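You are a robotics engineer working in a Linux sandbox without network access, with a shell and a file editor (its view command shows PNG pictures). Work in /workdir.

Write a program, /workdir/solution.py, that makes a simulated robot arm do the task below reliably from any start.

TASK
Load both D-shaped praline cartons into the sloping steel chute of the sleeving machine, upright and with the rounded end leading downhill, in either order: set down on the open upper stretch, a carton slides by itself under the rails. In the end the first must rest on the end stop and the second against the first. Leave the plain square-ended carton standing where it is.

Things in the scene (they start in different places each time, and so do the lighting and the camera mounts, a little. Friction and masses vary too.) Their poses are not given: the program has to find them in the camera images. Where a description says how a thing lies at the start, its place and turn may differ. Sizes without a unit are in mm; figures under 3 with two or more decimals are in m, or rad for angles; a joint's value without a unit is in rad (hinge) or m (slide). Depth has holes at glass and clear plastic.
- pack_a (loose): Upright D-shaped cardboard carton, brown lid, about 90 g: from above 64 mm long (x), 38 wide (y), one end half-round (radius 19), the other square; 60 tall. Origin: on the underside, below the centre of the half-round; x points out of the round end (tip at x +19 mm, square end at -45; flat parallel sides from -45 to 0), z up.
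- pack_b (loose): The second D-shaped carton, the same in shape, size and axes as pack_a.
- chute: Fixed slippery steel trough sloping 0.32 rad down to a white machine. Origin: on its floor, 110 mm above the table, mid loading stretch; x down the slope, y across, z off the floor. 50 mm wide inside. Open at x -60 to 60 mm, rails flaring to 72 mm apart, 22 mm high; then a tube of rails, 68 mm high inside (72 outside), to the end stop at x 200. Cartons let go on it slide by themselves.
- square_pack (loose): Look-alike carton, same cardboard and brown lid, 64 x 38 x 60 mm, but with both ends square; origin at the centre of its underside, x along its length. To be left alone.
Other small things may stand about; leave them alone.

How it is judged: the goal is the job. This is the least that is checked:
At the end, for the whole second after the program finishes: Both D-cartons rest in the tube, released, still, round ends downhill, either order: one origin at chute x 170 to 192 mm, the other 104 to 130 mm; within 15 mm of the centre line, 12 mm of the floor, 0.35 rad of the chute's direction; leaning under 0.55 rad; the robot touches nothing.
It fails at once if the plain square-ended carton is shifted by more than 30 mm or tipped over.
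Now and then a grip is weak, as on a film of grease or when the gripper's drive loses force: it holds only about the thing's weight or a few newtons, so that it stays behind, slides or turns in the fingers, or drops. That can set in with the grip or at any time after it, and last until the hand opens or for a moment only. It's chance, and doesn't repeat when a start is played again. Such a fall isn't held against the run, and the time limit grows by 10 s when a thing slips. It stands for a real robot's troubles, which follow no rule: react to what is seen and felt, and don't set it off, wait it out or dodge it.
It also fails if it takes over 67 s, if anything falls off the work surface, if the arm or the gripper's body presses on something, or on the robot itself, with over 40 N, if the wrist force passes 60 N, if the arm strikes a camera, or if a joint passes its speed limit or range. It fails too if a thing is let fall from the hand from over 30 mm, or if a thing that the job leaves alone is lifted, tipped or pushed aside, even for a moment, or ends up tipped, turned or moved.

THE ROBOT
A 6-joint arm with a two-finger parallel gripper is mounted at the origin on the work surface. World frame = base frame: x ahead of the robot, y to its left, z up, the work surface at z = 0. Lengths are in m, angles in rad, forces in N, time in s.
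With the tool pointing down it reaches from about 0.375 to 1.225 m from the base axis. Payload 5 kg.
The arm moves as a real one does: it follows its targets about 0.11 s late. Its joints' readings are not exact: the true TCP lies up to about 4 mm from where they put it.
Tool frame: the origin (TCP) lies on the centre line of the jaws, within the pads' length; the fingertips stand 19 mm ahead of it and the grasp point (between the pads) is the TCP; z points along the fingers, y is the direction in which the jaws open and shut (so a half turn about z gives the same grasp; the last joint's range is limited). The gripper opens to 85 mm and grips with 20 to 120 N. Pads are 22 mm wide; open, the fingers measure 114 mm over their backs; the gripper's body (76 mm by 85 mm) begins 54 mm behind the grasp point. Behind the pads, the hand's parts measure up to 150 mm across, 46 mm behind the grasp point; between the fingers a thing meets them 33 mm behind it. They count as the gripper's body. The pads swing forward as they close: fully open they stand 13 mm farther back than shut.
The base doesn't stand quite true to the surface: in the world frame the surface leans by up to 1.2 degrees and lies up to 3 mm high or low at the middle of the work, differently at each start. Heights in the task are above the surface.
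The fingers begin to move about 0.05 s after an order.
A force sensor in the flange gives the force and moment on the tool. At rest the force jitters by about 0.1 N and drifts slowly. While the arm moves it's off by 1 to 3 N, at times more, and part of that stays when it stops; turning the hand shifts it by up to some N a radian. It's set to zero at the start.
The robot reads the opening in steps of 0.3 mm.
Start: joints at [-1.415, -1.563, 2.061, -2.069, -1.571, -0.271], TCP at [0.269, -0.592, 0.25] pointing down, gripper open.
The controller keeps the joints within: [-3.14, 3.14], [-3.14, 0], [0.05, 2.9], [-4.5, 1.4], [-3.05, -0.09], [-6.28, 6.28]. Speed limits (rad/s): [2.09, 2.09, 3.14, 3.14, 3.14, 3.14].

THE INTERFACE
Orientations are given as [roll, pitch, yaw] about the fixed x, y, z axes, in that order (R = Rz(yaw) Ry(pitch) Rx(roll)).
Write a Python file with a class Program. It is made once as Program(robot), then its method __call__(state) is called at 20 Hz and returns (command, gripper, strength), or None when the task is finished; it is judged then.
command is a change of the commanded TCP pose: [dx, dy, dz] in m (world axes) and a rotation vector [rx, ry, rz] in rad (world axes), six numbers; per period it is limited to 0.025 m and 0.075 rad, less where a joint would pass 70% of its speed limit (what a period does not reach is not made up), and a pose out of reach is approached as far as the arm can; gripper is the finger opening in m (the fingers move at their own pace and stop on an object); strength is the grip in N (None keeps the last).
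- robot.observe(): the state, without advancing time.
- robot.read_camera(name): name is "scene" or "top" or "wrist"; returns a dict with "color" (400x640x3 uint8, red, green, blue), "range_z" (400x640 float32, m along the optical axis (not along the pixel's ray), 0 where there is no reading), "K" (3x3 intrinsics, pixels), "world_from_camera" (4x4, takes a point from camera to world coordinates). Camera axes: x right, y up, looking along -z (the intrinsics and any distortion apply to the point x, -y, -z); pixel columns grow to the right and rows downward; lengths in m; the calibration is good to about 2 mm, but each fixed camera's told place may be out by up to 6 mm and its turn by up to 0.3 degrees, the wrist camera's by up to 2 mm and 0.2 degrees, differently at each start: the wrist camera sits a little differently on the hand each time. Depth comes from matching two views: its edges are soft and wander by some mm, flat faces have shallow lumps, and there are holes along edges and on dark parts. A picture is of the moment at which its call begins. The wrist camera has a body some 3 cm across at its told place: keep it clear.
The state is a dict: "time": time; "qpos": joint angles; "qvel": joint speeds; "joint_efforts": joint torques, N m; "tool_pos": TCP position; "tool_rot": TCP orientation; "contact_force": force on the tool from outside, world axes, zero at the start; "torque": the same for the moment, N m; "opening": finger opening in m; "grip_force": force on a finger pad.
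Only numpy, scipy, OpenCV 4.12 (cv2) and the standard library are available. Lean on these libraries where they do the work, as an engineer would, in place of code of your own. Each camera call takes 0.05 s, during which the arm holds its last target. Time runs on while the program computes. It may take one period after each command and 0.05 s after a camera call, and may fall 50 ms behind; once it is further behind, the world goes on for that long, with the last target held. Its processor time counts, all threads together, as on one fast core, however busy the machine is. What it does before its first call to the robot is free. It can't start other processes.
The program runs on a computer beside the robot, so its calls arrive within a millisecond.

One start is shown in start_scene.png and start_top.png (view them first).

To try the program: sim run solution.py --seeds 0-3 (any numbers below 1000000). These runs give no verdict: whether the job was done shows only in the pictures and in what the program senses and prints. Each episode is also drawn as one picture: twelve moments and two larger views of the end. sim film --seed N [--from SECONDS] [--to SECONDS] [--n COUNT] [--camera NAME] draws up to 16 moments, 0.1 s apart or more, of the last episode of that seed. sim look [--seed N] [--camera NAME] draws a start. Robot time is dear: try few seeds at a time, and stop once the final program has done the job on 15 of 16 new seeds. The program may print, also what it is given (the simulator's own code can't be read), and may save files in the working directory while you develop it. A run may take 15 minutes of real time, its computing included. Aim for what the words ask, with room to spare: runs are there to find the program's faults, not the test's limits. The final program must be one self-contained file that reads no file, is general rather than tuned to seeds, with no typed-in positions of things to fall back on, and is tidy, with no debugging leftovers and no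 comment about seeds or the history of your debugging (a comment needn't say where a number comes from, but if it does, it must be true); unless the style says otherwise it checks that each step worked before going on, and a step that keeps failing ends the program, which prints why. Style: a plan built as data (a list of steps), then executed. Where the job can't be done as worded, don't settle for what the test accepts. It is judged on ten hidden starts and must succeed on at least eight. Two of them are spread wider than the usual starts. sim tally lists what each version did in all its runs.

View /workdir/start_scene.png

View /workdir/start_top.png

```bash
cd /workdir; ls -la; sim --help; sim run --help; sim look --help; sim film --help; nproc; python3 -c "import numpy,scipy,cv2;print(numpy.__version__,scipy.__version__,cv2.__version__)"; python3 -c "import matplotlib"
```

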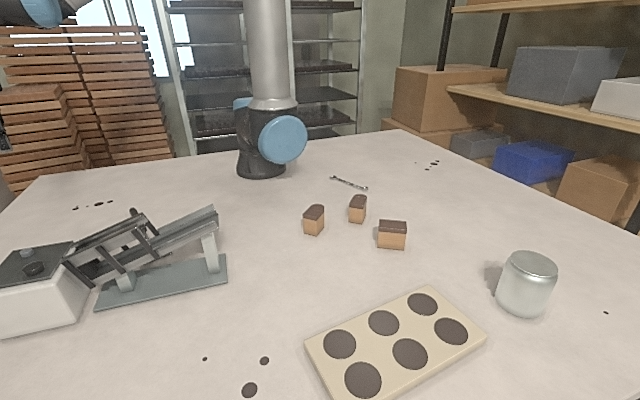

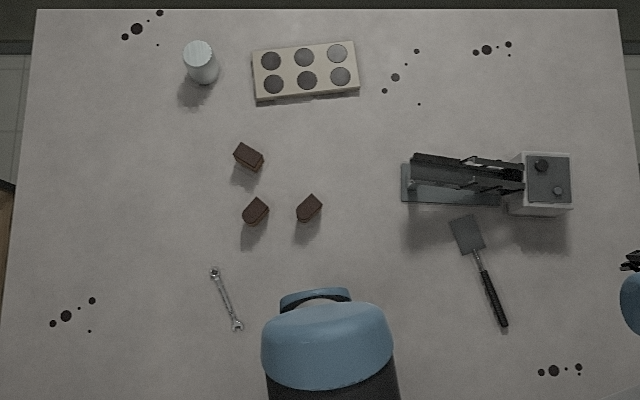

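```text
total 680
drwxr-xr-x  3 agent agent   4096 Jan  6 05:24 .
drwxr-xr-x 23 root  root    4096 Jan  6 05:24 ..
drwxr-xr-x  2 agent agent   4096 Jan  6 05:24 pics
-rw-r--r--  1 agent agent 357107 Jan  1  1970 start_scene.png
-rw-r--r--  1 agent agent 323539 Jan  1  1970 start_top.png
usage: sim [-h] {run,look,film,tally} ...

positional arguments:
  {run,look,film,tally}

options:
  -h, --help            show this help message and exit
usage: sim run [-h] [--seeds SEEDS] [--film] program

positional arguments:
  program

options:
  -h, --help     show this help message and exit
  --seeds SEEDS
  --film
usage: sim look [-h] [--seed SEED] [--camera CAMERA]

options:
  -h, --help       show this help message and exit
  --seed SEED
  --camera CAMERA
usage: sim film [-h] [--seed SEED] [--from START] [--to STOP] [--n N]
                [--camera CAMERA]

options:
  -h, --help       show this help message and exit
  --seed SEED
  --from START
  --to STOP
  --n N
  --camera CAMERA
4
2.3.5 1.16.1 4.12.0
Traceback (most recent call last):
  File "<string>", line 1, in <module>
    import matplotlib
ModuleNotFoundError: No module named 'matplotlib'
```

```bash
cd /workdir; mkdir -p data; cat > grab.py <<'E'
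import numpy as np, pickle, time, os
class Program:
    def __init__(s, robot):
        s.r=robot
    def __call__(s, st):
        d={n:s.r.read_camera(n) for n in ("scene","top","wrist")}
        d['state']=st
        i=len([f for f in os.listdir('data') if f.startswith('g')])
        pickle.dump(d,open('data/g%d.pkl'%i,'wb'))
        print(i)
        if i==0:
            print(st)
            for n in ("scene","top","wrist"): print(n,d[n].keys(),d[n]['K'],d[n]['world_from_camera'])
        return None
E
sim run grab.py --seeds 0-0; ls data pics
```

```text
seed 0: ran (1.45 s)
  peaks (forces smoothed over 0.04 s; joint_speed as a share of its limit): {'wrist_N': 0.03, 'joint_speed': 0.0}
  printed:
    0
    {'time': 0.0, 'qpos': array([-1.41500552, -1.56330284,  2.06121048, -2.06879794, -1.57080044,
           -0.27101447]), 'qvel': array([ 0.00023786, -0.00054342, -0.00089873, -0.00029084, -0.00155219,
            0.00016579]), 'joint_efforts': array([-4.06337831e-01, -4.13408189e+01, -4.16995829e+01, -4.15542875e+00,
           -9.83985379e-03,  2.13053185e-03]), 'tool_pos': array([ 0.26906767, -0.59170744,  0.25034116]), 'tool_rot': array([ 3.14156353e+00, -8.94401229e-05, -1.14399105e+00]), 'contact_force': array([0., 0., 0.]), 'torque': array([-3.11766288e-05, -4.38665128e-04,  2.65353098e-04]), 'grip_force': 0.0, 'opening': 0.085408}
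    scene dict_keys(['color', 'range_z', 'K', 'world_from_camera']) [[309.67588249   0.         318.76819287]
     [  0.         309.67588249 200.78954504]
     [  0.           0.           1.        ]] [[ 0.32626877 -0.47511976  0.81719637  1.1113565 ]
     [ 0.94515364  0.15000086 -0.29014538 -0.1607247 ]
     [ 0.01527365  0.8670415   0.49800177  0.4701001 ]
     [ 0.          0.          0.          1.        ]]
    top dict_keys(['color', 'range_z', 'K', 'world_from_camera']) [[510.92728957   0.         308.13641209]
     [  0.         510.92728957 196.46391055]
     [  0.           0.           1.        ]] [[-0.02452568  0.97801209 -0.20710106  0.24407536]
     [-0.99961079 -0.02674662 -0.00793035  0.03844746]
     [-0.01329523  0.20682596  0.97828741  1.27830805]
     [ 0.          0.          0.          1.        ]]
    wrist dict_keys(['color', 'range_z', 'K', 'world_from_camera']) [[287.09310928   0.         320.47439599]
     [  0.         287.09310928 194.96005083]
     [  0.           0.           1.        ]] [[-9.09960711e-01  3.92658991e-01  1.33380739e-01  3.12278653e-01]
     [-4.14694018e-01 -8.62083175e-01 -2.91275593e-01 -6.60910334e-01]
     [ 6.13310904e-04 -3.20361540e-01  9.47295153e-01  3.73444958e-01]
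     [ 0.00000000e+00  0.00000000e+00  0.00000000e+00  1.00000000e+00]]
1 run
data:
g0.pkl

pics:
```

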